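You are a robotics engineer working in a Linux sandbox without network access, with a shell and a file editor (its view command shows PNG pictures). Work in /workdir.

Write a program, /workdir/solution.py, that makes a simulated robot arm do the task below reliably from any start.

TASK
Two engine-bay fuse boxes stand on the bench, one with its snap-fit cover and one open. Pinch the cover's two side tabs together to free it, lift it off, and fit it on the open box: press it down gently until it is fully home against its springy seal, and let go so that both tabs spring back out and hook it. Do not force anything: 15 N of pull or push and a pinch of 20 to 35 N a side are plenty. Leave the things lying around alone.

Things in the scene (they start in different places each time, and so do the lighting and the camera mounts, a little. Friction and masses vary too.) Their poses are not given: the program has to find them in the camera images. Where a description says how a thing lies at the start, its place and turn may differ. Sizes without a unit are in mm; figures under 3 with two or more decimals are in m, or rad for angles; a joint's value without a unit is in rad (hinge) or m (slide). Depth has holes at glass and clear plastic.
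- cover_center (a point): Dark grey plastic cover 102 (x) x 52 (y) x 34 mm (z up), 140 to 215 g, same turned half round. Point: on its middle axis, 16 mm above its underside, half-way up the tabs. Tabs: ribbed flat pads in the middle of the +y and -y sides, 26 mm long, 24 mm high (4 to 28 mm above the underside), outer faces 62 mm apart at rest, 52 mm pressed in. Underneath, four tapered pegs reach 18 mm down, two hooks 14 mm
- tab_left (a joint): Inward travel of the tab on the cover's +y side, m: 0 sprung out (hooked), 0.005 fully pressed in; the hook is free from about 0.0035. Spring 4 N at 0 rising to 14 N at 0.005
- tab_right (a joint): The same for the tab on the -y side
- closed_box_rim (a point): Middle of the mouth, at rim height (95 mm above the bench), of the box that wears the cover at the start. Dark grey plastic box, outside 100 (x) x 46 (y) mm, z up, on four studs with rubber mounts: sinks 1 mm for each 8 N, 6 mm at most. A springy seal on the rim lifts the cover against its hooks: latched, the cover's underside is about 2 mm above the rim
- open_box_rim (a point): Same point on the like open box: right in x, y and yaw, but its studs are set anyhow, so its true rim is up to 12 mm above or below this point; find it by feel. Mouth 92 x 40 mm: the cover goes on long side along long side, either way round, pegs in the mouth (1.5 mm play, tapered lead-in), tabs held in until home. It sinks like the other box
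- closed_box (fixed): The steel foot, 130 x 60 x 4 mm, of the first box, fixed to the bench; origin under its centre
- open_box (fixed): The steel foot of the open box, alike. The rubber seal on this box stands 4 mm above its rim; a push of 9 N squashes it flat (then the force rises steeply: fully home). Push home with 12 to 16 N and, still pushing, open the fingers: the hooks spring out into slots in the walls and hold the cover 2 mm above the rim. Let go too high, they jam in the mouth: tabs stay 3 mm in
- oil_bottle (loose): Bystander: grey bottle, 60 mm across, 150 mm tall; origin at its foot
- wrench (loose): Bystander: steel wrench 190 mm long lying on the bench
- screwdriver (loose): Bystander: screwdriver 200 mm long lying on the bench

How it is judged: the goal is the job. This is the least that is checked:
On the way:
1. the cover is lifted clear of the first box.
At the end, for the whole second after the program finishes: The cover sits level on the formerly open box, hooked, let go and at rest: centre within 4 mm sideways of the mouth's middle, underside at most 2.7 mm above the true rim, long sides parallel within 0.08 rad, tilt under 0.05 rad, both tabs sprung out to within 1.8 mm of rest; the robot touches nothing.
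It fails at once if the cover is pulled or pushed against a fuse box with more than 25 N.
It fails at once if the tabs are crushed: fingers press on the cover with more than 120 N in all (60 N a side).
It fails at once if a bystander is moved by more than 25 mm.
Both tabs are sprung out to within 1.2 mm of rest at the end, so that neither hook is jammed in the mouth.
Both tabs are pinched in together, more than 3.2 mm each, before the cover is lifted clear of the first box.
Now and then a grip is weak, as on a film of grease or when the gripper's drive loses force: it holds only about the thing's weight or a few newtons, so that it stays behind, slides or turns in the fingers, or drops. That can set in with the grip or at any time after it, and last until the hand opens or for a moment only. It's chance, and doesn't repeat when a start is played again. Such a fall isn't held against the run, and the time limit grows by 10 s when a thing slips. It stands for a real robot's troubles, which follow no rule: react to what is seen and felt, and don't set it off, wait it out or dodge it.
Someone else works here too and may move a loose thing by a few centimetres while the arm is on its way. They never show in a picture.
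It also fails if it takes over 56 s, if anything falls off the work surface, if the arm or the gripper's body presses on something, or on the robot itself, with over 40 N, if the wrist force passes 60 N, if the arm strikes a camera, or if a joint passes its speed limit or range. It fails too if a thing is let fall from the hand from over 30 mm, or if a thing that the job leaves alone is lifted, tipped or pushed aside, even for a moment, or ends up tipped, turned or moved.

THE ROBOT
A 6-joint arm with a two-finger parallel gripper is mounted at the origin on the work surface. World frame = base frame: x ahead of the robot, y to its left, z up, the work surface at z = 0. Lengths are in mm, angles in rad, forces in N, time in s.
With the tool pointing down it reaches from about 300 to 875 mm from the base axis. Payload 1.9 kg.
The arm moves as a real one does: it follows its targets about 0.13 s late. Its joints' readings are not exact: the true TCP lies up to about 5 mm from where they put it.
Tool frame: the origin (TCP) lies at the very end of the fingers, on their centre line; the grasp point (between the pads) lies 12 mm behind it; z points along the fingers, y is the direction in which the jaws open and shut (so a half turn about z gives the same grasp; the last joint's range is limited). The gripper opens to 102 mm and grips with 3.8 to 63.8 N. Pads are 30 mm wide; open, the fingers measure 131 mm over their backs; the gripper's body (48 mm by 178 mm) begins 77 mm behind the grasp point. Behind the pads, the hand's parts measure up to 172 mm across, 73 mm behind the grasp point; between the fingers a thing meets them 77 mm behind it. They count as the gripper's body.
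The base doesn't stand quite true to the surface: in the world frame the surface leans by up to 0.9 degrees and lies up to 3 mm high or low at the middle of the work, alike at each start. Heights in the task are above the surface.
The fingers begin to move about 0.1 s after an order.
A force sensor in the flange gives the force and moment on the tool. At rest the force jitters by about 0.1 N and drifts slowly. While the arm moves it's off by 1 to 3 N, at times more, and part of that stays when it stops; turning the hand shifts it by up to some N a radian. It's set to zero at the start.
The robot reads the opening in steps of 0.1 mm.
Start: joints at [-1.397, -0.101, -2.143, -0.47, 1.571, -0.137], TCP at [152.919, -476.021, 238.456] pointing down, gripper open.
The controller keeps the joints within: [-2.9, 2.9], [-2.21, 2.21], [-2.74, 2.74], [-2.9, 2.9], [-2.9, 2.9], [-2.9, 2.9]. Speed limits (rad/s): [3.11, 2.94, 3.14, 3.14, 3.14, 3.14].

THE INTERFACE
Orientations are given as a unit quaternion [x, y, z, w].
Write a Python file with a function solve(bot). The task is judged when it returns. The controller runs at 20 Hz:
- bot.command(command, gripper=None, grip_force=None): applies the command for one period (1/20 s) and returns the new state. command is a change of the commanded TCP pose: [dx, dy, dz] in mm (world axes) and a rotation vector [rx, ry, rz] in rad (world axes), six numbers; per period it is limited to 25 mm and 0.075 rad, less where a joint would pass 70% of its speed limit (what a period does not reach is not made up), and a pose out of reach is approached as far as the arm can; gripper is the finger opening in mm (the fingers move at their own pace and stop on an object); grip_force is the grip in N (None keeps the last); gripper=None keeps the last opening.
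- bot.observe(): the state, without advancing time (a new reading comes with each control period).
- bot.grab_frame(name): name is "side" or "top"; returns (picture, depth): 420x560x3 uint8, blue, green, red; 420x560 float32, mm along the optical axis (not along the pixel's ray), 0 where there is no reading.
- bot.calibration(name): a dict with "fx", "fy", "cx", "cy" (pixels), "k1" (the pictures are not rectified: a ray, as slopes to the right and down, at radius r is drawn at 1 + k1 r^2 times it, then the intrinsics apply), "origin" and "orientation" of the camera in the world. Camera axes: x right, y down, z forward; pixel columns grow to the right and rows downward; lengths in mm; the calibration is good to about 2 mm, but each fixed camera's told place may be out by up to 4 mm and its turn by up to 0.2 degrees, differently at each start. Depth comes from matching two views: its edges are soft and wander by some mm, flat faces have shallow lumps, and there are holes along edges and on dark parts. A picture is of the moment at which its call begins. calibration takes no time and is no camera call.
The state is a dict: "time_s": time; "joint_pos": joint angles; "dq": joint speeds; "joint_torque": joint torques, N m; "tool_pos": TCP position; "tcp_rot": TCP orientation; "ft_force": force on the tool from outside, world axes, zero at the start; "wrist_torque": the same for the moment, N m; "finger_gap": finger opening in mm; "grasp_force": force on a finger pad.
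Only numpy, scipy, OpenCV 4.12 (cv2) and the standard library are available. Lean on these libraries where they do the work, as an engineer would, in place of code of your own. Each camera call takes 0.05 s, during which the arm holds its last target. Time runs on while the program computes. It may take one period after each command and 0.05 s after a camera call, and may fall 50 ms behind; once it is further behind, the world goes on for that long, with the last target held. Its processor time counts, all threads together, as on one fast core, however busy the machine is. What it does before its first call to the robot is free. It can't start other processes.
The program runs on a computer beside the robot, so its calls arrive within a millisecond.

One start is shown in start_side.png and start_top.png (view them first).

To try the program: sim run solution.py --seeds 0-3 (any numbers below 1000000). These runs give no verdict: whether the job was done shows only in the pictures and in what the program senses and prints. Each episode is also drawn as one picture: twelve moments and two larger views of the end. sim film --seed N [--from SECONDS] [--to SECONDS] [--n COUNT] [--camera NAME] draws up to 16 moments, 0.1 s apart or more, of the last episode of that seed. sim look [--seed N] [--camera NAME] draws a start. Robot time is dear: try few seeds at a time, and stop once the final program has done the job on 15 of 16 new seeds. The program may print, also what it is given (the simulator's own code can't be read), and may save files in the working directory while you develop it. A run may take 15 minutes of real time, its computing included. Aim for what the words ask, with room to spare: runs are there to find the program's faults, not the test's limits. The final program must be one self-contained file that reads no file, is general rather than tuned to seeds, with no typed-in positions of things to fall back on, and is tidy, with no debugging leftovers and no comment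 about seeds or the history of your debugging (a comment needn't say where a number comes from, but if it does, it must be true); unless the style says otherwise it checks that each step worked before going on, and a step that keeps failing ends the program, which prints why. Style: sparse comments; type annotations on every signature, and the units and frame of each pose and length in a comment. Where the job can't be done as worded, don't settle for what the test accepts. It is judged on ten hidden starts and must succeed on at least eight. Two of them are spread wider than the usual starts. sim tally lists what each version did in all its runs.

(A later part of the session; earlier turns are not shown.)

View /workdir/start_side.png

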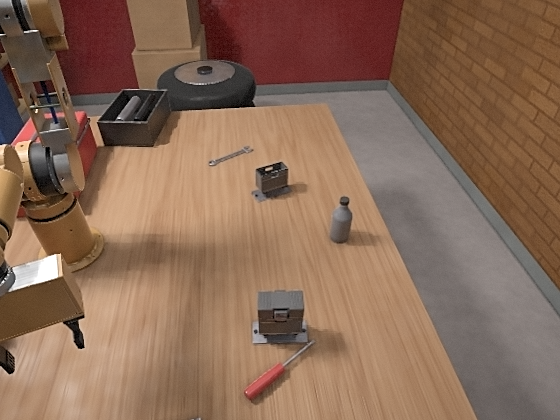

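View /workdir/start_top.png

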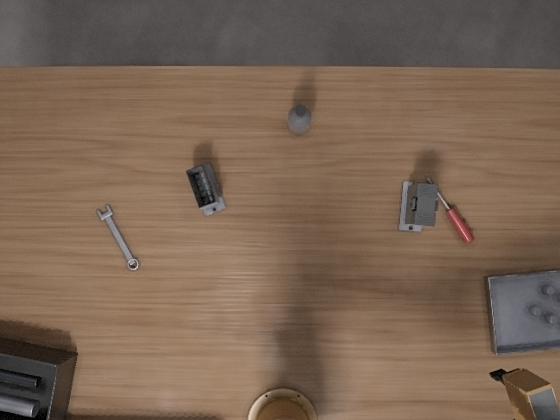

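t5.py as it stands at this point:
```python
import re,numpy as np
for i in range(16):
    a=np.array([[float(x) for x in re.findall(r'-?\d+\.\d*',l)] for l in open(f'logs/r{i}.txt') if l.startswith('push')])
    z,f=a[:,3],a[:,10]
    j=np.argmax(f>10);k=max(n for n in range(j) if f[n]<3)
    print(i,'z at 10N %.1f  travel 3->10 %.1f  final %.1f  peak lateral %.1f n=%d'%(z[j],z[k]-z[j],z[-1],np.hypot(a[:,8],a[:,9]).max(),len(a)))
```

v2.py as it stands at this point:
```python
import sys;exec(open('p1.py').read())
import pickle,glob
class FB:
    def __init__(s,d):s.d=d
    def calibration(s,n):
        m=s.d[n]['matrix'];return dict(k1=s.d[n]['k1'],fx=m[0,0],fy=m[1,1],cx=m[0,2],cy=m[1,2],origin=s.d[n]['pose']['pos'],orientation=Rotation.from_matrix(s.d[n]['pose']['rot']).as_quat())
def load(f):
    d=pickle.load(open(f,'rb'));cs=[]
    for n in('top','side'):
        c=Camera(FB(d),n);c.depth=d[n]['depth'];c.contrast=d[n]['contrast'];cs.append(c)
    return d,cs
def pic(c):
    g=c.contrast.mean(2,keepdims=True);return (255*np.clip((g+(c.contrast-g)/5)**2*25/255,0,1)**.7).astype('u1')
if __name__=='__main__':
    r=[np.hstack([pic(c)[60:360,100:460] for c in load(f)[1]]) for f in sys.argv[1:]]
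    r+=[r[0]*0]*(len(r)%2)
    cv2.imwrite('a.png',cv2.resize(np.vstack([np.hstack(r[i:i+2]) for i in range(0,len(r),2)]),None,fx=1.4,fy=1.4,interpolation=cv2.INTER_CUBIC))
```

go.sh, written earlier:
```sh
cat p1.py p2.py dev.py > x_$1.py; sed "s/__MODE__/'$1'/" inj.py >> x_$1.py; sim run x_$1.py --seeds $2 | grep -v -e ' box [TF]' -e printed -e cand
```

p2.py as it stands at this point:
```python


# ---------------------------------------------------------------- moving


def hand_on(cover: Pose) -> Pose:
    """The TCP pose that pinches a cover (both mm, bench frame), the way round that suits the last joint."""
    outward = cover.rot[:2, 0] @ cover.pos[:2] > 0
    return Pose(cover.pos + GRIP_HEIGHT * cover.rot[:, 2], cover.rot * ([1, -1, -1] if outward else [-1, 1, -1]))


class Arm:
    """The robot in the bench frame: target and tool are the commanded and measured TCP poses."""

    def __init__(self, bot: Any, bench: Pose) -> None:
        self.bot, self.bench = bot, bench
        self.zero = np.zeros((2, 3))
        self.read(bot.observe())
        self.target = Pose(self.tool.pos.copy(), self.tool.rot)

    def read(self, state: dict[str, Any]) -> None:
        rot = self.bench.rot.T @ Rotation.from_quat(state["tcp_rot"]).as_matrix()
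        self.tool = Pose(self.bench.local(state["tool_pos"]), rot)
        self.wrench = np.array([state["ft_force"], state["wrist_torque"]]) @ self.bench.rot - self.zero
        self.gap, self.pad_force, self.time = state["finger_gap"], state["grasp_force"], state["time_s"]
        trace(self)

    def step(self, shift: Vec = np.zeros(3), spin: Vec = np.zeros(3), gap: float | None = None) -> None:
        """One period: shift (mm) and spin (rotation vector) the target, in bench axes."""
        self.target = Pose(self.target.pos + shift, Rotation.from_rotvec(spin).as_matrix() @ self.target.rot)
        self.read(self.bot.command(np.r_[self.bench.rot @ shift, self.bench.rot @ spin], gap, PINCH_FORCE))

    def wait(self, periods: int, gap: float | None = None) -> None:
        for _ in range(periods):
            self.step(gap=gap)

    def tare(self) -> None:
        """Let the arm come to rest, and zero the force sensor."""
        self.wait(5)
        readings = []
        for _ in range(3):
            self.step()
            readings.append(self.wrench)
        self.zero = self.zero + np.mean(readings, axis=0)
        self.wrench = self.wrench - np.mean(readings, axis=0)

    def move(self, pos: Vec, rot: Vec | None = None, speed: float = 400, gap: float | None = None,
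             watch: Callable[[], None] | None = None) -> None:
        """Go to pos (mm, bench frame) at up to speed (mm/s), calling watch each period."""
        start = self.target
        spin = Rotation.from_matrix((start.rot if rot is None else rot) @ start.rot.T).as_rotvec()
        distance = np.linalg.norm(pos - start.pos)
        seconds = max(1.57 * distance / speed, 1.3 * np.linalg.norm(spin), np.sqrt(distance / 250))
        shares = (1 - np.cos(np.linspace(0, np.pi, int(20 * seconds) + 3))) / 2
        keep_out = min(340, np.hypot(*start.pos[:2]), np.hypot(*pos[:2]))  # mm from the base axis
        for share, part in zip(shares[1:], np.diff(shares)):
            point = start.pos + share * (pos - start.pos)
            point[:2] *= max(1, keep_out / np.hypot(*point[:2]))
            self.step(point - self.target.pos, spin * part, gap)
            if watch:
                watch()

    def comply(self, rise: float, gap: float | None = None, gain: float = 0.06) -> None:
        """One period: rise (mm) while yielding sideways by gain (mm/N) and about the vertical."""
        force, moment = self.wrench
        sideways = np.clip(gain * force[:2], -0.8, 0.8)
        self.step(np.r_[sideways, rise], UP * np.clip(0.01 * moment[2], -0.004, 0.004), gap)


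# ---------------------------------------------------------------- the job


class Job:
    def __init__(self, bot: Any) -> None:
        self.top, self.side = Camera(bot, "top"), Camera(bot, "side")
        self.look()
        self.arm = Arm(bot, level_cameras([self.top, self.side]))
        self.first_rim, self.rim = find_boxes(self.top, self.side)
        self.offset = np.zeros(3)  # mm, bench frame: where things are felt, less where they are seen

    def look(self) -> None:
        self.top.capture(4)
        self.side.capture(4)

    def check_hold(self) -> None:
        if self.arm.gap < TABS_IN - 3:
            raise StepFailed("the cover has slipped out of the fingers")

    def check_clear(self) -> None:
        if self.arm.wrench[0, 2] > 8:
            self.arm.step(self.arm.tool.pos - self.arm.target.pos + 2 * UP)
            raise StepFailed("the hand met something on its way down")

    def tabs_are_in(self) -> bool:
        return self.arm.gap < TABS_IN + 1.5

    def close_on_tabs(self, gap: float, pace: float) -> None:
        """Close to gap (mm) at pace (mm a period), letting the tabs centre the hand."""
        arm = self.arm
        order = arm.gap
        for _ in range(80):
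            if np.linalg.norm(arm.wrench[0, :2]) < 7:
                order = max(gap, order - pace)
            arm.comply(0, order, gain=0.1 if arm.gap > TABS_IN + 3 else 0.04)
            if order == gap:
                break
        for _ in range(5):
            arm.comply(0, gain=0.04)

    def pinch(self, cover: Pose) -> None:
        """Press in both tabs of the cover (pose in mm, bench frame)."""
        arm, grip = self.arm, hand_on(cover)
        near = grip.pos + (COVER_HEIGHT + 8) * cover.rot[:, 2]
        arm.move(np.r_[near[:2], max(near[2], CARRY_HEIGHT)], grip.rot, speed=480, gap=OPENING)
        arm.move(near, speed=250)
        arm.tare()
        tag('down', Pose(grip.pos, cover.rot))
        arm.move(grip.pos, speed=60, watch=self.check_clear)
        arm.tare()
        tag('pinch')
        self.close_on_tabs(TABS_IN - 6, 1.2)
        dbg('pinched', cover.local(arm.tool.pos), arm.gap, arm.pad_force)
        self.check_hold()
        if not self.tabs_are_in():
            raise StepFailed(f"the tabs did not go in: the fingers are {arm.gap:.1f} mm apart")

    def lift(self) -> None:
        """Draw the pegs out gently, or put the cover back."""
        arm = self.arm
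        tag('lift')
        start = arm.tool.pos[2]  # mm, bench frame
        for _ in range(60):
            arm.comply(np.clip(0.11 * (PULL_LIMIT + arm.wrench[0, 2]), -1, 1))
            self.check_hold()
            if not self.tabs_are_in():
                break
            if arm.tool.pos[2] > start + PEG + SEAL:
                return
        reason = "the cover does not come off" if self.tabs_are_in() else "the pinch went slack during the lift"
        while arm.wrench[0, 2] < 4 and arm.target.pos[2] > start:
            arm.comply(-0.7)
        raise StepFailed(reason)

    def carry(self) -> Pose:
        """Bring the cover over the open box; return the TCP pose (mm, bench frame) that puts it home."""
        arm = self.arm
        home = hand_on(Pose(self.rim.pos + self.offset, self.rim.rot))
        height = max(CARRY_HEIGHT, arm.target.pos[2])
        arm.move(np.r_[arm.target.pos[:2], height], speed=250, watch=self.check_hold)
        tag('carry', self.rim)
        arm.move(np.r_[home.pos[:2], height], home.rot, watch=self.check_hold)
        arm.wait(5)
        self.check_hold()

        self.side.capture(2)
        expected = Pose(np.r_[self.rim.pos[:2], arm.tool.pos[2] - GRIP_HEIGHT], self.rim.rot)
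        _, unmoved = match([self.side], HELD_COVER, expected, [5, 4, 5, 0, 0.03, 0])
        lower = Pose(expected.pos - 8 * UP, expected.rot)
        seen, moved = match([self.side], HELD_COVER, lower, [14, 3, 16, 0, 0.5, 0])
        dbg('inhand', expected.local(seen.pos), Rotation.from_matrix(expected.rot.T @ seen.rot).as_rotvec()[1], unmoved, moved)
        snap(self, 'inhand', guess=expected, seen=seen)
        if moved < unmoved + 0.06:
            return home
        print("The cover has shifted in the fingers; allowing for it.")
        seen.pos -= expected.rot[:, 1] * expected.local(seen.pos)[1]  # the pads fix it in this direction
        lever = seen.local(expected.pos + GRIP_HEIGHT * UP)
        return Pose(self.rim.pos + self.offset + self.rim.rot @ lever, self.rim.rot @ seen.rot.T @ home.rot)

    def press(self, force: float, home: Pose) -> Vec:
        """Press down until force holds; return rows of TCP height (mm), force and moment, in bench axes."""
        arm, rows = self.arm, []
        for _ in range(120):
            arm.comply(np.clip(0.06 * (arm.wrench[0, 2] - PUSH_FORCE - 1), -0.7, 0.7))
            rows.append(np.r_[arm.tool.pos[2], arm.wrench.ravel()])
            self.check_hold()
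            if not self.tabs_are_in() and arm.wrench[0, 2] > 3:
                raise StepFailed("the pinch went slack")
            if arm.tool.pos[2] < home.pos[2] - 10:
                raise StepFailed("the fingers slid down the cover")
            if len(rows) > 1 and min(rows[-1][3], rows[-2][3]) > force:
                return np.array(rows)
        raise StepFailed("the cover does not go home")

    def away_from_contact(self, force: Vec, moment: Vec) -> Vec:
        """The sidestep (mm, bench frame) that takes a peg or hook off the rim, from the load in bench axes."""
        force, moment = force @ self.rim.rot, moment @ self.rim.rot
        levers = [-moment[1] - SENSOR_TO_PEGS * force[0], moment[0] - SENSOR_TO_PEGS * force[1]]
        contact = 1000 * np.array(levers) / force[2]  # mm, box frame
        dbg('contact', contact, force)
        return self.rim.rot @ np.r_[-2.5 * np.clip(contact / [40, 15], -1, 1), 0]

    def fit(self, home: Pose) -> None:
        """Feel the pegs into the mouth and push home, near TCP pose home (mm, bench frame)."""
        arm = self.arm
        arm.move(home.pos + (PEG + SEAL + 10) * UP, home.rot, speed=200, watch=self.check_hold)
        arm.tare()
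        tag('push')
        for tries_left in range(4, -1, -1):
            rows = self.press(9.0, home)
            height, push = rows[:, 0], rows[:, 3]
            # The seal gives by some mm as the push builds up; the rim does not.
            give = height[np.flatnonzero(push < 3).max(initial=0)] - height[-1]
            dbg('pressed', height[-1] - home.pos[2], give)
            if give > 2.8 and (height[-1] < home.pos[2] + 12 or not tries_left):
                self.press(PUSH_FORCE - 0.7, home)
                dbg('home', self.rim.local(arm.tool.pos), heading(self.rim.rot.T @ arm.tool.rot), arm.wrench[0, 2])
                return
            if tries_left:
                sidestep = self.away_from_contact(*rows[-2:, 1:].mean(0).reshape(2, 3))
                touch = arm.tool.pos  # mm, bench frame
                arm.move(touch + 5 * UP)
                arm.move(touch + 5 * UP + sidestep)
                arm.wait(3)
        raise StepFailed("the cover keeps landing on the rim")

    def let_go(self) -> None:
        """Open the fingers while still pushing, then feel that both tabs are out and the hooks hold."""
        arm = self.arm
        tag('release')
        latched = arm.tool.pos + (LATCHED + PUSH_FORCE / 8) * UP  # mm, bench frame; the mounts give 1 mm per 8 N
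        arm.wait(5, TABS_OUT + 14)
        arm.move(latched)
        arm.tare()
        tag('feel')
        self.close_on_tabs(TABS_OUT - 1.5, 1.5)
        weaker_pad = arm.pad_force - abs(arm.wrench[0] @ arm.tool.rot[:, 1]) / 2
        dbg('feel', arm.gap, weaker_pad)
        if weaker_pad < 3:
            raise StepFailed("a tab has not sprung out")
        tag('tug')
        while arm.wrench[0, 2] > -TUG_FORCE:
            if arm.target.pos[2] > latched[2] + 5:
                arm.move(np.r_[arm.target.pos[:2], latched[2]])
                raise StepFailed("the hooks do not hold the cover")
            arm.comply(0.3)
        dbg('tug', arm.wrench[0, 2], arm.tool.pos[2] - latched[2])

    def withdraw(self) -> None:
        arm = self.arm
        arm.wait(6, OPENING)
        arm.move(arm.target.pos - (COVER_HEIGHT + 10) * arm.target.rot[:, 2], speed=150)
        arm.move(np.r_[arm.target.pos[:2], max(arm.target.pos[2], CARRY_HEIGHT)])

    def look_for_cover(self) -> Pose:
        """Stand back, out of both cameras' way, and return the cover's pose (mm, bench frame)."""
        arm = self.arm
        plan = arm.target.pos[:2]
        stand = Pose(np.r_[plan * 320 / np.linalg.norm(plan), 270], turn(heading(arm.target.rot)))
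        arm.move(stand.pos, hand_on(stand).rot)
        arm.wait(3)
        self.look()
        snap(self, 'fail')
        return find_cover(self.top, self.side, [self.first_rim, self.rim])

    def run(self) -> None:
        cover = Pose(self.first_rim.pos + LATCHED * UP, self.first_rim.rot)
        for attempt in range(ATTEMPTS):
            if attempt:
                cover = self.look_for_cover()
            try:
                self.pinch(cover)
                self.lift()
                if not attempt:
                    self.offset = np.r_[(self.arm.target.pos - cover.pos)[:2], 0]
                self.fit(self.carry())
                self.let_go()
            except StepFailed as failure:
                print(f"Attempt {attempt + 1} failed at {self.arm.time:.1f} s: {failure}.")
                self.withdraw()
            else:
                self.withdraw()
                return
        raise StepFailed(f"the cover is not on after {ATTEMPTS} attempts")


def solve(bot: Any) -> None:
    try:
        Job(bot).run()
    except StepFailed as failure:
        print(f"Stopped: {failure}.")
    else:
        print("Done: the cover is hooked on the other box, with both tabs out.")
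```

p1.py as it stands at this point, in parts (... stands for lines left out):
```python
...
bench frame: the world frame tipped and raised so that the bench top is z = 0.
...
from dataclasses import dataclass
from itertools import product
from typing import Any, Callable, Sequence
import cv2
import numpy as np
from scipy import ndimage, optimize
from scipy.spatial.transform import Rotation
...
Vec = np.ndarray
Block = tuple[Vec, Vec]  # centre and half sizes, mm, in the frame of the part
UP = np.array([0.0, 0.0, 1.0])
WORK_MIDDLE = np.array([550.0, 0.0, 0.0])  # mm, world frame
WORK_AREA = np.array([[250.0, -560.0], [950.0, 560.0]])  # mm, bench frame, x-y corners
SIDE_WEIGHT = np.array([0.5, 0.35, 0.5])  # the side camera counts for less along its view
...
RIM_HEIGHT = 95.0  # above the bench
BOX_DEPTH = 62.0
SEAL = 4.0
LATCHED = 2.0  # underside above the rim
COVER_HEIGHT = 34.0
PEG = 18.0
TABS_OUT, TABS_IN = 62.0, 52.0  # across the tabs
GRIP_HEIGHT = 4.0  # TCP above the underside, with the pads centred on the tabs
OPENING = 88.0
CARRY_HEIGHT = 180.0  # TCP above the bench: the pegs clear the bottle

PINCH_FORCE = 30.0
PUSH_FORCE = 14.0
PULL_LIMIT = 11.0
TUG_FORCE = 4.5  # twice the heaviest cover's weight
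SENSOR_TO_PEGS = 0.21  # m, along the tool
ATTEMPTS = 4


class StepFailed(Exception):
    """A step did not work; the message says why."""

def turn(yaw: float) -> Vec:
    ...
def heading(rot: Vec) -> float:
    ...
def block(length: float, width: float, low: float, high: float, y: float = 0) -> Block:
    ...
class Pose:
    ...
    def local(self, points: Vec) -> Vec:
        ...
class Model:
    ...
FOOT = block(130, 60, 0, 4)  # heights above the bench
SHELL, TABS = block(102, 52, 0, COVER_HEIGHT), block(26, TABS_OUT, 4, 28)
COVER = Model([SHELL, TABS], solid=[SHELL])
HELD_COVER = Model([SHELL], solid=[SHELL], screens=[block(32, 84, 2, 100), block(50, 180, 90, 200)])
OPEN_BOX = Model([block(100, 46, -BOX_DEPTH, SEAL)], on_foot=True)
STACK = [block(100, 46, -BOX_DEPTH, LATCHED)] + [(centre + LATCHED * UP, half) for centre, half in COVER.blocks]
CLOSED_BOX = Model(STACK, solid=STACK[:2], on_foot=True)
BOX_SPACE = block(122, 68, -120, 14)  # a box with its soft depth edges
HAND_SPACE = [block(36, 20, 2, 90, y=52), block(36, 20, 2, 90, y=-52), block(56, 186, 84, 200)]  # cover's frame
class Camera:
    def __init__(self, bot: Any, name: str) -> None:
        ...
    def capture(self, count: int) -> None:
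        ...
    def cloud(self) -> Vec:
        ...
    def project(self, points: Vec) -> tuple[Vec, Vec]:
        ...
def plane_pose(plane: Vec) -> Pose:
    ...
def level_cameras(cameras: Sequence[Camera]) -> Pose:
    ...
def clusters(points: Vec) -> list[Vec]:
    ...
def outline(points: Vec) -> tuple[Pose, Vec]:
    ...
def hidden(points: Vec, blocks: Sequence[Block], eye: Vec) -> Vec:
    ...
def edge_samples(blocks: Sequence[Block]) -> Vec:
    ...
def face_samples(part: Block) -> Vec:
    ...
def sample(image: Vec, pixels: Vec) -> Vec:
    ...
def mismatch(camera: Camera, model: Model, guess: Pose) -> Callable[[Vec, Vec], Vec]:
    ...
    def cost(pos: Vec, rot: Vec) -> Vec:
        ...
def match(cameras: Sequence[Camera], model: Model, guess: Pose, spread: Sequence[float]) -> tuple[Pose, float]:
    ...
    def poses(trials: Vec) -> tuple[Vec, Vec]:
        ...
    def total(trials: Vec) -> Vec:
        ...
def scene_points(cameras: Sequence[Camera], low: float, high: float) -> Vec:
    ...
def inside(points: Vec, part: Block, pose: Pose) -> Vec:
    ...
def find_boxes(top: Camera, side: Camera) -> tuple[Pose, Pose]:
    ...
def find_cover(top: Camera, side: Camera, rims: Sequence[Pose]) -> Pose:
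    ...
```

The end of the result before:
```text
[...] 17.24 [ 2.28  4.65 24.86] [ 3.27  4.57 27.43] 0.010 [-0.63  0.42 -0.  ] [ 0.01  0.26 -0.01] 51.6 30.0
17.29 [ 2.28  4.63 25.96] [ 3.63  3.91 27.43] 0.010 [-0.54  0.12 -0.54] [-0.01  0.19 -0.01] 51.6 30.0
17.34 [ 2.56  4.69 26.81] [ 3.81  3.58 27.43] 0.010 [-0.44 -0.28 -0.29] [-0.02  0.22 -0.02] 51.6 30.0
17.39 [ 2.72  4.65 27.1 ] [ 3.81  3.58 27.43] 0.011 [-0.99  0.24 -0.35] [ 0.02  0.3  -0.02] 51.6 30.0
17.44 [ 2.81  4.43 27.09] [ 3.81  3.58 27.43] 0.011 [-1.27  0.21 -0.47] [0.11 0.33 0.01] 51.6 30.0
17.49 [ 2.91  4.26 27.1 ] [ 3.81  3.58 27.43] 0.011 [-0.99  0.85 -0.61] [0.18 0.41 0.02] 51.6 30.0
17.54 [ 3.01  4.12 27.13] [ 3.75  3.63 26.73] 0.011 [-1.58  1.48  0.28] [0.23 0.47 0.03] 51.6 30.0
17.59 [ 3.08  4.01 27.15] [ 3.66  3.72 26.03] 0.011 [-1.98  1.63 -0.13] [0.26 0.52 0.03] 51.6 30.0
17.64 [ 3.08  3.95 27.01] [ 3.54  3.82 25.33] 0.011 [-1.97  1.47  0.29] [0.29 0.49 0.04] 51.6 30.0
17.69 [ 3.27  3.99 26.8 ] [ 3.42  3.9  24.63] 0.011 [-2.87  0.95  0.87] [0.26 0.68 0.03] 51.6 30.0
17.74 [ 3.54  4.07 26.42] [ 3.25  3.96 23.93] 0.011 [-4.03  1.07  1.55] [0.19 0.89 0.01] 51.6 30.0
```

```bash
cd /workdir; python3 - <<'E'
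s=open('p2.py').read()
s=s.replace('''        for _ in range(120):
            arm.comply(np.clip(0.06 * (arm.wrench[0, 2] - PUSH_FORCE - 1), -0.7, 0.7))
''','''        for _ in range(160):
            push, side_load = arm.wrench[0, 2], np.linalg.norm(arm.wrench[0, :2])
            pace = 0.7 / max(1, min(side_load, 2.5))  # mm a period: give the tapered pegs time to steer
            arm.comply(np.clip(0.06 * (push - PUSH_FORCE - 1), -pace, 0.7), gain=0.13 if push < 5 else 0.06)
''').replace("give > 2.8","give > 3.2").replace("touch + 5 * UP","touch + 7 * UP")
open('p2.py','w').write(s)
E
sh go.sh offset 17-18 | grep -v drawn; for m in weaklift:20 weakcarry:21 weakpush:22 droplift:23 slide:24; do echo == $m; sh go.sh ${m%:*} ${m#*:}-${m#*:}; done
```

```text
seed 17: ran (36.65 s, 0.3 s of it while the program computed)
  peaks (forces smoothed over 0.04 s; joint_speed as a share of its limit): {'wrist_N': 14.84, 'joint_speed': 0.5}
    log 28
    7.8 pinched [-0.16  0.72  4.58] 51.59 29.975
    11.4 inhand [-1.71  1.78  2.07] -0.034 0.529 0.532
    11.4 INJECT [-6.9   1.17  0.  ]
    15.3 pressed 0.686 3.415
    15.5 home [-10.43   0.72   3.92] 0.002 15.711
    17.2 feel 60.5 -0.052
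    Attempt 1 failed at 17.2 s: a tab has not sprung out.
    19.7 cover [ 521.36 -161.71   90.25] [-0.08  0.04  0.12] 0.326 0.901 0
    25.8 pinched [ 0.15 -0.58  4.19] 52.58 29.779
    28.1 inhand [0.46 1.56 1.44] -0.029 0.489 0.489
    31.9 pressed 2.172 4.106
    31.9 home [-0.66 -1.97  5.71] 0.002 14.826
    33.6 feel 60.61 5.496
    34.0 tug -4.62 1.17
    Done: the cover is hooked on the other box, with both tabs out.
seed 18: ran (41.08 s, 0.33 s of it while the program computed)
  peaks (forces smoothed over 0.04 s; joint_speed as a share of its limit): {'wrist_N': 13.04, 'joint_speed': 0.5}
    log 27
    7.0 pinched [ 0.06 -0.57  4.49] 51.59 30.0
    11.1 inhand [ 2.32 -0.59  1.36] -0.021 0.542 0.538
    11.1 INJECT [-0.6   6.97  0.  ]
    13.4 pressed 18.411 1.793
    13.4 contact [-6.32  9.85] [-3.12 -0.5  11.06]
    14.7 pressed 18.548 2.122
    14.7 contact [-15.44   3.07] [-3.04  0.14 10.51]
    16.2 pressed 18.771 1.706
    16.2 contact [-30.54  -2.21] [-1.6  -0.81  9.62]
    17.5 pressed 19.028 3.68
    17.5 contact [-4.97  2.77] [-1.89 -0.16 10.23]
    18.8 pressed 18.929 3.9
    19.0 home [ 5.79  5.71 22.36] -0.007 14.726
    20.7 feel 60.61 3.204
    Attempt 1 failed at 21.7 s: the hooks do not hold the cover.
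    24.1 cover [482.02 250.41  91.76] [-0.   -0.02  0.07] 0.374 0.912 1
    30.2 pinched [-0.13  2.61  4.13] 51.7 29.959
    32.6 inhand [ 1.13 -0.71  2.04] 0.008 0.531 0.533
    36.3 pressed 0.132 4.9
    36.4 home [-0.5  -1.75  3.63] 0.001 14.534
    38.1 feel 60.61 5.044
    38.5 tug -4.664 1.133
    Done: the cover is hooked on the other box, with both tabs out.
2 run
== weaklift:20
seed 20: ran (29.37 s, 0.32 s of it while the program computed)
  peaks (forces smoothed over 0.04 s; joint_speed as a share of its limit): {'wrist_N': 13.34, 'joint_speed': 0.51}
    log 29
    6.7 pinched [0.26 0.53 4.61] 51.59 29.991
    7.1 INJECT weak
    Attempt 1 failed at 7.9 s: the pinch went slack during the lift.
    10.5 cover [ 495.42 -291.81   95.57] [-0.04  0.01  0.03] 0.324 0.89 1
    16.6 pinched [0.19 0.9  4.51] 51.92 29.777
    20.8 inhand [ 0.23 -1.65 -0.85] -0.004 0.3 0.299
    24.6 pressed 1.179 4.022
    24.8 home [1.25 0.57 4.74] -0.003 14.63
    26.5 feel 60.61 4.427
    26.8 tug -4.588 1.214
    Done: the cover is hooked on the other box, with both tabs out.
seed 20 drawn, picture: /workdir/pics/film_39_20.png
1 run
== weakcarry:21
seed 21: ran (32.66 s, 0.41 s of it while the program computed)
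  peaks (forces smoothed over 0.04 s; joint_speed as a share of its limit): {'wrist_N': 12.82, 'joint_speed': 0.5}
    log 30
    7.8 pinched [ 0.48 -0.15  4.45] 51.92 33.414
    10.3 INJECT weak
    11.6 inhand [-4.23  2.76 -9.96] 0.011 0.435 0.495
    Attempt 1 failed at 13.2 s: the pinch went slack.
    15.8 cover [ 522.21 -201.77   97.68] [-0.14  0.01 -0.45] 0.305 0.879 3
    21.9 pinched [ 0.1  -0.09  4.05] 53.13 29.543
    24.2 inhand [-0.84  1.47  0.27] 0.051 0.431 0.435
    27.8 pressed 3.273 3.979
    28.0 home [ 0.11 -2.38  6.81] 0.008 13.817
    29.7 feel 60.61 4.76
    30.1 tug -5.572 1.123
    Done: the cover is hooked on the other box, with both tabs out.
seed 21 drawn, picture: /workdir/pics/film_40_21.png
1 run
== weakpush:22
seed 22: ran (33.42 s, 0.37 s of it while the program computed)
  peaks (forces smoothed over 0.04 s; joint_speed as a share of its limit): {'wrist_N': 12.91, 'joint_speed': 0.53}
    log 31
    6.9 pinched [0.01 0.79 4.47] 51.7 30.0
    10.8 inhand [ 2.81 -2.06 -0.35] -0.008 0.416 0.416
    13.6 INJECT weak
    Attempt 1 failed at 13.6 s: the pinch went slack.
    16.4 cover [600.05 201.67 100.71] [-0.05  0.02  0.4 ] 0.255 0.857 1
    22.7 pinched [-0.05  3.34  4.42] 52.8 29.448
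    24.9 inhand [ 4.23 -2.96 -0.66] -0.006 0.417 0.412
    28.5 pressed 1.988 5.151
    28.7 home [-1.15 -0.3   5.42] 0.021 14.077
    30.4 feel 60.61 4.936
    30.9 tug -5.315 1.488
    Done: the cover is hooked on the other box, with both tabs out.
seed 22 drawn, picture: /workdir/pics/film_41_22.png
1 run
== droplift:23
seed 23: ran (31.14 s, 0.34 s of it while the program computed)
  peaks (forces smoothed over 0.04 s; joint_speed as a share of its limit): {'wrist_N': 12.89, 'joint_speed': 0.54}
    log 32
    7.9 pinched [-0.05  2.42  4.39] 51.59 29.993
    Attempt 1 failed at 9.7 s: the cover has slipped out of the fingers.
    12.3 cover [666.23 230.67 107.26] [-0.04 -0.04 -0.46] 0.316 0.802 0
    18.6 pinched [0.08 0.48 4.49] 52.03 29.777
    22.5 inhand [-2.34  0.14  0.97] 0.102 0.448 0.47
    26.3 pressed 2.483 5.442
    26.4 home [4.21 1.77 5.94] -0.002 13.812
    28.1 feel 60.61 4.507
    28.5 tug -4.824 1.115
    Done: the cover is hooked on the other box, with both tabs out.
seed 23 drawn, picture: /workdir/pics/film_42_23.png
1 run
== slide:24
seed 24: ran (19.24 s, 0.14 s of it while the program computed)
  peaks (forces smoothed over 0.04 s; joint_speed as a share of its limit): {'wrist_N': 14.75, 'joint_speed': 0.36}
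    log 33
    6.7 pinched [-0.13 -1.08  4.58] 51.7 29.957
    10.7 inhand [ 0.97 -1.6  -1.38] 0.003 0.588 0.587
    14.5 pressed 2.361 4.866
    14.6 home [-0.06  1.96  5.68] 0.012 14.954
    16.3 feel 60.61 5.092
    16.7 tug -4.898 1.194
    Done: the cover is hooked on the other box, with both tabs out.
seed 24 drawn, picture: /workdir/pics/film_43_24.png
1 run
```

```bash
cd /workdir; cat > t5.py <<'E'
import re,numpy as np
np.set_printoptions(precision=1,suppress=True,linewidth=200)
for i in list(range(16))+[23,24,25,26,27,28]:
    a=np.array([[float(x) for x in re.findall(r'-?\d+\.\d*',l)] for l in open(f'logs/r{i}.txt') if l.startswith('push')])
    z,f=a[:,3],a[:,10];j=np.argmax(f>9);out=[]
    for lo,hi in((1,2.5),(2.5,5),(5,9),(9,14)):
        b=a[:j+3];b=b[(b[:,10]>lo)&(b[:,10]<=hi)]
        if len(b)==0: out.append('-');continue
        w=b.mean(0);L=.228 if z[j]>12 else .21
        out.append(f"z{w[3]:.0f} f{w[8:10]} p{1000*np.array([-w[12]-L*w[8],w[11]-L*w[9]])/w[10]}")
    print(i,a[j,1:3],'->',a[-1,1:3],' | '.join(out))
E
python3 t5.py
```

```text
0 [1.8 0.4] -> [1.7 0.4] z14 f[0.8 2. ] p[-18.1  14.8] | z9 f[-0.9  1.6] p[-5.  -0.7] | z7 f[-1.8 -0.7] p[-20.8  -0.4] | z5 f[-3.4 -1.5] p[-18.7  -7.3]
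1 [-1.1  2.2] -> [-1.2  2.1] z19 f[-2.1  0.6] p[31.  16.4] | z14 f[-1.8  0.3] p[-13.1  -8.6] | z9 f[-1.4 -1.4] p[-10.3   2. ] | z8 f[-2.2 -2.5] p[-10.4   4.6]
2 [ 2.6 -3.3] -> [ 1.2 -1.4] z22 f[-0.   3.4] p[ -1.5 -47. ] | z24 f[-0.7  1. ] p[ -3.2 -12.4] | z21 f[-1.9  2.4] p[ 15.  -25.6] | z20 f[-2.5  1.4] p[  3.9 -21.1]
3 [2.2 0.2] -> [2.2 0.2] z13 f[-0.1  1.9] p[ 25.1 -22.1] | z10 f[-1.   2.1] p[ -6.7 -16.2] | z7 f[-2.   0.1] p[-5.8 -1.7] | z6 f[-2.9 -0.2] p[-2.5 -6. ]
4 [2.  1.5] -> [1.9 1.5] z10 f[-0.7 -0.3] p[26.9 13.6] | z8 f[-1.8 -0.2] p[ -5.2 -14. ] | z6 f[-2.3 -0.1] p[ -2.3 -12.8] | z5 f[-3.2  0. ] p[ -4.8 -16.7]
5 [-0.3  0.5] -> [-0.4  0.5] z19 f[-1.9  1. ] p[ 10.5 -13.9] | z16 f[-2.6  0.3] p[8.5 3.9] | z9 f[-1.2 -1.4] p[-14.9  -4.4] | z7 f[-1.8 -2.3] p[-10.7  -5.1]
6 [ 1.3 -0.1] -> [ 1.2 -0.1] z14 f[-0.9  0.5] p[-2.1 -6.4] | z13 f[-1.7  0.6] p[-10.7  -1.3] | z11 f[-2.2  0.3] p[-16.3  10.5] | z10 f[-2.8  0.5] p[-17.3  13.2]
7 [ 0.7 -0.2] -> [ 0.7 -0.2] z14 f[-1.2  0.2] p[-37.1 -40.7] | z9 f[-2.5  0.8] p[-29.3 -35.3] | z6 f[-2.1  0.7] p[-25.3 -14.7] | z5 f[-2.6  0.2] p[-21.2  -7.6]
8 [ 0.2 -3.6] -> [ 0.2 -3.6] z11 f[-0.2 -0.1] p[-36.2  73.5] | z10 f[-1.7  0.9] p[ 4.  20.6] | z8 f[-1.6  1.3] p[-18.6  14. ] | z6 f[-3.   2.1] p[-13.2   9.7]
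9 [1.3 0.7] -> [-0.6  2.2] z15 f[-1.4  0.9] p[-15.5  16.8] | - | z16 f[-3.4  1.2] p[ 0.1 -1.2] | z15 f[-4.9  1.6] p[  7.6 -25.2]
10 [ 0.6 -2.6] -> [ 0.3 -2.4] z17 f[ 0.2 -3.9] p[-18.2 -22.4] | z11 f[-0.8 -2.1] p[  5.3 -26.6] | z12 f[-1.4  1.3] p[-14.8   3.1] | z7 f[-3.  4.] p[-13.1  -3.4]
11 [1.6 2.1] -> [1.4 2. ] z7 f[-0.8  0. ] p[-8.1 -5.2] | z6 f[-1.4  0.2] p[-17.9 -16.6] | z4 f[-2.5  0.3] p[  0.7 -16.4] | z3 f[-3.4  0.2] p[ -1.3 -13.8]
12 [-0.   0.7] -> [-0.1  0.5] z15 f[-2.3  0.9] p[ 12.9 -69.3] | z7 f[-1.  -0.4] p[-33.8 -41.7] | z4 f[-1.1 -2.4] p[-11.6 -19.8] | z3 f[-1.3 -3. ] p[-12.5 -18.7]
13 [ 0.3 -0.7] -> [ 0.2 -0.8] z14 f[-2.   0.1] p[-28.8  45. ] | z10 f[-2.4 -0.5] p[-20.7  20.8] | z7 f[-1.  -1.9] p[-20.9   7.1] | z6 f[-2.1 -2.7] p[-10.   -1.6]
14 [ 1.1 -2.2] -> [ 1.  -0.8] z21 f[-0.7  0. ] p[ 57.6 -12.9] | z20 f[-0.9  0.3] p[ -3.3 -33.5] | z19 f[-0.6  0.3] p[-4.8 -6.2] | z19 f[-2.4 -0.1] p[  7.1 -13.6]
15 [ 3.6 -0. ] -> [ 3.5 -0.1] z11 f[-0.5  0.5] p[-0.6  8.2] | z10 f[-1.7  1.2] p[  5.1 -24.3] | z8 f[-2.4  0.8] p[ 2.3 -4.2] | z7 f[-2.9  1. ] p[-8.9 -6.7]
23 [1.6 5.1] -> [1.  2.9] z20 f[-0.2 -1.7] p[-37.5  50.3] | z19 f[-1.1 -1.5] p[-15.6  19.6] | z18 f[-2. -2.] p[-1.6 17. ] | z16 f[-2.6 -2.4] p[-1.1 17.4]
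24 [-4.3  6.1] -> [0.7 0.6] z27 f[-0.3  0.1] p[-22.1  -7.9] | z25 f[-0.7  0.2] p[-35.9  -8.9] | z23 f[-1.4  0.8] p[-17.1 -16. ] | z22 f[-3.1  1.5] p[-2.3 -4.6]
25 [3.3 6.3] -> [ 0.9 -1.4] z27 f[-0.9 -0. ] p[ 4.6 40. ] | z25 f[-2.   0.4] p[15.1  6. ] | z24 f[-3.1 -0.6] p[-12.8  17.8] | z23 f[-4.9 -1.2] p[-3.1  9.8]
26 [7.6 7.6] -> [1.6 2.1] z29 f[-0.5 -0.9] p[51.8 91.9] | z27 f[-0.8 -0.2] p[ 37.5 -10.3] | z25 f[-1.2 -0.2] p[32.8 -1.3] | z24 f[-2.7  0.2] p[13.2  3.6]
27 [0.3 7.3] -> [-0.5 -1.8] - | z24 f[-1.  -0.3] p[-9.4 24.3] | z23 f[-1.8 -0.6] p[-7.9 19.9] | z22 f[-3.2 -0.5] p[-3.5 10.8]
28 [-10.8   0.9] -> [-0.7 -2. ] z19 f[-1.6  0. ] p[-41.6   7.5] | z16 f[-1.5  0.5] p[-30.4  -3. ] | z10 f[-0. -0.] p[-36.9  -6.3] | z5 f[-1.6  0.6] p[-10.2  -7.4]
```

```bash
cd /workdir; python3 - <<'E'
s=open('p1.py').read()
s=s.replace("SENSOR_TO_PEGS = 0.21  # m,","SENSOR_TO_PEGS = 228.0  # mm,").replace("TUG_FORCE = 4.5  # twice the heaviest cover's weight","TUG_FORCE = 4.2  # twice the heaviest cover's weight")
open('p1.py','w').write(s)
s=open('p2.py').read()
a=s.index("    def away_from_contact");b=s.index("    def fit(")
s=s[:a]+'''    def away_from_contact(self, rows: Vec) -> Vec:
        """The sidestep (mm, bench frame) that takes a peg or hook off the rim, from the rows of a press."""
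        rows = rows[rows[:, 3] > 1.5]
        force, moment = (rows[:, 1:4] @ self.rim.rot).T, 1000 * (rows[:, 4:] @ self.rim.rot).T  # N and N mm
        levers = np.array([-moment[1], moment[0]]) - SENSOR_TO_PEGS * force[:2]
        contact = np.mean(levers / force[2], axis=1)  # mm, box frame
        dbg('contact', contact)
        return self.rim.rot @ np.r_[-2.8 * np.clip(contact / [30, 10], -1, 1), 0]

'''+s[b:]
s=s.replace("self.away_from_contact(*rows[-2:, 1:].mean(0).reshape(2, 3))","self.away_from_contact(rows)")
s=s.replace("TABS_IN + 1.5","TABS_IN + 2.2").replace("unmoved + 0.06","unmoved + 0.045")
a=s.index("        tag('feel')");b=s.index("    def withdraw")
s=s[:a]+'''        tag('tug')
        self.close_on_tabs(TABS_OUT - 3, 1.5)
        while arm.wrench[0, 2] > -TUG_FORCE and arm.target.pos[2] < latched[2] + 5:
            arm.comply(0.3)
        hooked = arm.wrench[0, 2] <= -TUG_FORCE
        dbg('tug', arm.wrench[0, 2], arm.tool.pos[2] - latched[2], arm.gap, arm.pad_force)
        arm.move(np.r_[arm.target.pos[:2], latched[2]])
        if not hooked:
            raise StepFailed("the hooks do not hold the cover")
        for _ in range(8):
            arm.comply(0, TABS_OUT - 1.2)
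        weaker_pad = arm.pad_force - abs(arm.wrench[0] @ arm.tool.rot[:, 1]) / 2
        dbg('feel', arm.gap, weaker_pad)
        if weaker_pad < 2:
            raise StepFailed("a tab has not sprung out")

'''+s[b:]
s=s.replace("then feel that both tabs are out and the hooks hold","then feel that the hooks hold and both tabs are out")
s=s.replace('''        spin = Rotation.from_matrix((start.rot if rot is None else rot) @ start.rot.T).as_rotvec()
''','''        spin = spin_between(start, Pose(pos, start.rot if rot is None else rot))
''')
s=s.replace('''class Arm:''','''def spin_between(start: Pose, end: Pose) -> Vec:
    """Rotation vector between two TCP poses (mm, bench frame), the way that does not wind up the wrist."""
    def unwound_yaw(pose: Pose) -> float:
        bearing = np.arctan2(pose.pos[1], pose.pos[0])
        return bearing + heading(turn(-bearing) @ pose.rot)

    spin = Rotation.from_matrix(end.rot @ start.rot.T).as_rotvec()
    if abs(unwound_yaw(end) - unwound_yaw(start) - spin[2]) > np.pi:
        spin *= 1 - 2 * np.pi / np.linalg.norm(spin)
    return spin


class Arm:''')
open('p2.py','w').write(s)
E
cat >> inj.py <<'E'
if MODE=='turned':
    _pinch=Job.pinch
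    def pinch(self,c):
        if not _S.get('o'):
            _S['o']=1;c=Pose(c.pos+9*UP,c.rot@Rotation.from_euler('y',0.22).as_matrix())
        _pinch(self,c)
    Job.pinch=pinch
if MODE=='bench':
    _carry=Job.carry
    def carry(self):
        if not _S.get('o'):
            _S['o']=1;a=self.arm;p=(self.rim.pos+self.first_rim.pos)/2-[40,0,0]
            a.move(np.r_[a.target.pos[:2],180]);a.move(np.r_[p[:2],180],turn(0.5)@a.target.rot);a.move(np.r_[p[:2],32],speed=200);a.wait(5);a.wait(5,70);raise StepFailed('INJECT')
        return _carry(self)
    Job.carry=carry
E
for m in turned:25-26 bench:27-27 offset:17-19; do echo == $m; sh go.sh ${m%:*} ${m#*:} | grep -v drawn; done
```

```text
== turned:25-26
seed 25: ran (20.92 s, 0.12 s of it while the program computed)
  peaks (forces smoothed over 0.04 s; joint_speed as a share of its limit): {'wrist_N': 13.35, 'joint_speed': 0.38}
    log 35
    7.5 pinched [-0.42  0.07  4.5 ] 51.59 30.006
    11.6 inhand [ 4.08  1.7  -6.01] -0.299 0.213 0.381
    The cover has shifted in the fingers; allowing for it.
    15.4 pressed 3.84 7.669
    15.7 home [ 1.66 -2.11 13.05] 0.002 14.302
    17.9 tug -5.083 1.41 59.18 6.392
    18.4 feel 60.94 4.899
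    Done: the cover is hooked on the other box, with both tabs out.
seed 26: ran (38.26 s, 0.36 s of it while the program computed)
  peaks (forces smoothed over 0.04 s; joint_speed as a share of its limit): {'wrist_N': 12.05, 'joint_speed': 0.52}
    log 34
    7.1 pinched [-0.15  0.86  4.72] 51.26 30.004
    10.1 inhand [ 1.88  0.14 -7.24] -0.038 0.36 0.361
    12.4 pressed 21.331 1.803
    12.4 contact [10.49 -3.37]
    13.7 pressed 21.038 2.022
    13.7 contact [11.32 -3.05]
    15.0 pressed 21.168 1.773
    15.0 contact [ 0.32 26.31]
    16.5 pressed 21.181 1.955
    16.5 contact [13.27  2.4 ]
    17.8 pressed 21.071 1.92
    Attempt 1 failed at 17.8 s: the cover keeps landing on the rim.
    20.5 cover [619.92 -91.16 104.18] [-0.12 -0.2  -0.39] 0.33 0.802 1
    26.7 pinched [0.13 1.45 4.81] 53.35 29.205
    29.2 inhand [ 0.68 -0.35 -2.25] 0.003 0.428 0.428
    32.6 pressed 4.082 4.37
    32.9 home [1.75 1.41 7.21] 0.005 13.69
    35.1 tug -4.467 1.334 59.18 6.635
    35.7 feel 60.94 4.441
    Done: the cover is hooked on the other box, with both tabs out.
2 run
== bench:27-27
seed 27: ran (16.32 s, 0.67 s of it while the program computed)
  peaks (forces smoothed over 0.04 s; joint_speed as a share of its limit): {'wrist_N': 34.62, 'joint_speed': 0.49}
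    log 36
    6.9 pinched [0.29 1.49 4.49] 51.59 29.995
    Attempt 1 failed at 11.3 s: INJECT.
    14.1 cover [561.41  16.82  16.66] [-0.08  0.01  0.3 ] 0.274 0.978 79
    Stopped: there is no room for the hand beside the cover.
1 run
== offset:17-19
seed 17: ran (20.63 s, 0.13 s of it while the program computed)
  peaks (forces smoothed over 0.04 s; joint_speed as a share of its limit): {'wrist_N': 14.38, 'joint_speed': 0.35}
    log 38
    7.8 pinched [0.14 0.73 4.24] 51.59 29.976
    11.3 inhand [-2.2   2.75  1.27] -0.034 0.535 0.535
    11.3 INJECT [ 6.96 -0.74  0.  ]
    15.2 pressed 0.733 4.629
    15.3 home [ 3.71 -0.83  4.28] 0.004 14.672
    17.4 tug -5.762 1.121 59.18 6.399
    18.0 feel 60.94 4.641
    Done: the cover is hooked on the other box, with both tabs out.
seed 18: ran (23.26 s, 0.16 s of it while the program computed)
  peaks (forces smoothed over 0.04 s; joint_speed as a share of its limit): {'wrist_N': 14.25, 'joint_speed': 0.28}
    log 39
    7.0 pinched [ 0.13 -0.59  4.37] 51.59 30.0
    11.1 inhand [ 2.21 -0.66  1.19] -0.014 0.541 0.537
    11.1 INJECT [4.52 5.35 0.  ]
    13.4 pressed 19.042 4.111
    13.4 contact [13.99 11.57]
    14.9 pressed 17.851 4.918
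    14.9 contact [32.42  0.88]
    17.9 pressed 1.049 4.482
    18.0 home [-0.18  0.5   4.6 ] 0.003 14.947
    20.1 tug -5.571 1.156 59.18 6.691
    20.7 feel 60.94 4.313
    Done: the cover is hooked on the other box, with both tabs out.
seed 19: ran (38.94 s, 0.24 s of it while the program computed)
  peaks (forces smoothed over 0.04 s; joint_speed as a share of its limit): {'wrist_N': 12.64, 'joint_speed': 0.52}
    log 37
    6.2 pinched [ 0.3  -0.91  4.22] 51.59 30.0
    10.5 inhand [ 2.67 -1.32  1.63] -0.03 0.305 0.305
    10.5 INJECT [-6.86  1.38  0.  ]
    12.9 pressed 15.637 4.789
    12.9 contact [-34.15  11.51]
    14.3 pressed 15.695 2.395
    14.3 contact [42.4  -7.66]
    15.8 pressed 15.164 4.37
    15.8 contact [-40.05  22.63]
    17.2 pressed 16.058 2.728
    17.2 contact [60.9  -1.01]
    18.8 pressed 16.1 3.032
    Attempt 1 failed at 18.8 s: the cover keeps landing on the rim.
    21.3 cover [530.84 266.14 107.84] [-0.04  0.05  0.04] 0.284 0.879 0
    27.3 pinched [ 0.34 -0.74  4.5 ] 51.7 30.589
    29.7 inhand [ 1.81  2.04 -0.69] -0.085 0.296 0.311
    33.5 pressed -1.258 6.826
    33.7 home [0.83 0.25 2.02] 0.004 14.196
    35.8 tug -5.234 1.174 59.18 6.114
    36.4 feel 60.94 4.319
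    Done: the cover is hooked on the other box, with both tabs out.
3 run
```

```bash
cd /workdir; python3 v2.py snaps/36_1_fail.pkl; awk '$2>9.6 && $2<11.6' logs/r36.txt | awk 'NR%2'
```

View /workdir/a.png

```text
lift 9.62 [-11.5   76.81  78.4 ] [-11.06  77.6   76.68] 0.490 [-1.46  0.68 -2.1 ] [0.08 0.05 0.01] 51.6 30.0
lift 9.72 [-10.92  77.48  77.67] [-11.06  77.6   69.85] 0.498 [-1.81  1.05 -0.88] [0.03 0.06 0.01] 51.6 30.0
lift 9.82 [-10.04  77.69  73.14] [-11.06  77.6   58.94] 0.499 [-1.95  0.18 -1.84] [0.04 0.05 0.01] 51.6 30.0
lift 9.93 [-10.46  77.6   62.54] [-11.06  77.6   44.65] 0.499 [-1.57 -0.18 -1.16] [0.02 0.07 0.01] 51.6 30.0
lift 10.03 [-10.68  77.5   48.64] [-11.06  77.6   27.87] 0.499 [-0.93  1.35 -1.41] [0.02 0.05 0.01] 51.6 30.0
lift 10.12 [-10.72  77.48  32.4 ] [-11.06  77.6    9.65] 0.499 [-1.04  1.52 -2.7 ] [0.03 0.05 0.02] 51.6 30.0
lift 10.22 [-10.86  77.46  14.35] [-11.06  77.6   -8.87] 0.499 [-1.65  1.21 -1.62] [0.03 0.06 0.01] 51.6 30.0
lift 10.32 [-11.09  77.42  -4.4 ] [-11.06  77.6  -26.51] 0.499 [-0.66  0.43 -3.07] [0.03 0.04 0.01] 51.6 30.0
lift 10.43 [-11.39  77.38 -22.66] [-11.06  77.6  -42.17] 0.499 [-0.99  1.52 -1.44] [0.03 0.06 0.01] 51.6 30.0
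lift 10.53 [-11.72  77.33 -39.25] [-11.06  77.6  -54.87] 0.499 [-1.09 -0.2  -3.28] [0.03 0.05 0.01] 51.6 30.0
lift 10.62 [-12.05  77.28 -53.12] [-11.06  77.6  -63.8 ] 0.499 [-0.78  1.07 -2.75] [0.04 0.05 0.01] 51.6 30.0
lift 10.72 [-12.36  77.23 -63.33] [-11.06  77.6  -68.42] 0.499 [-1.44  1.14 -2.34] [0.04 0.04 0.02] 51.6 30.0
lift 10.82 [-12.41  77.25 -68.71] [-11.06  77.6  -69.  ] 0.499 [-1.45  0.53 -2.31] [0.03 0.06 0.02] 51.6 30.0
lift 10.93 [-11.87  77.32 -69.34] [-11.06  77.6  -69.  ] 0.499 [-1.64  0.33 -1.74] [0.02 0.06 0.  ] 51.6 30.0
lift 11.03 [-11.39  77.37 -68.77] [-11.06  77.6  -69.  ] 0.499 [-1.34  0.78 -2.05] [0.02 0.05 0.02] 51.6 30.0
lift 11.12 [-11.14  77.4  -68.47] [-11.06  77.6  -69.  ] 0.499 [-1.65  0.77 -1.61] [0.02 0.05 0.02] 51.6 30.0
lift 11.22 [-10.83  77.47 -68.23] [-11.06  77.6  -69.  ] 0.499 [-1.21  0.82  0.15] [0.02 0.06 0.01] 65.9 0.0
lift 11.32 [-10.48  77.51 -67.98] [-11.06  77.6  -69.  ] 0.499 [-1.53  0.42 -0.07] [0.03 0.07 0.02] 69.5 0.0
lift 11.43 [-10.76  78.59 -68.07] [-11.06  77.6  -69.  ] 0.499 [-12.85  14.12   2.82] [ 2.08  1.88 -0.41] 76.3 6.6
lift 11.53 [-12.11  82.3  -68.45] [-11.06  77.6  -69.  ] 0.500 [-24.46  26.43  10.35] [ 3.66  3.66 -0.88] 86.2 13.1
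```

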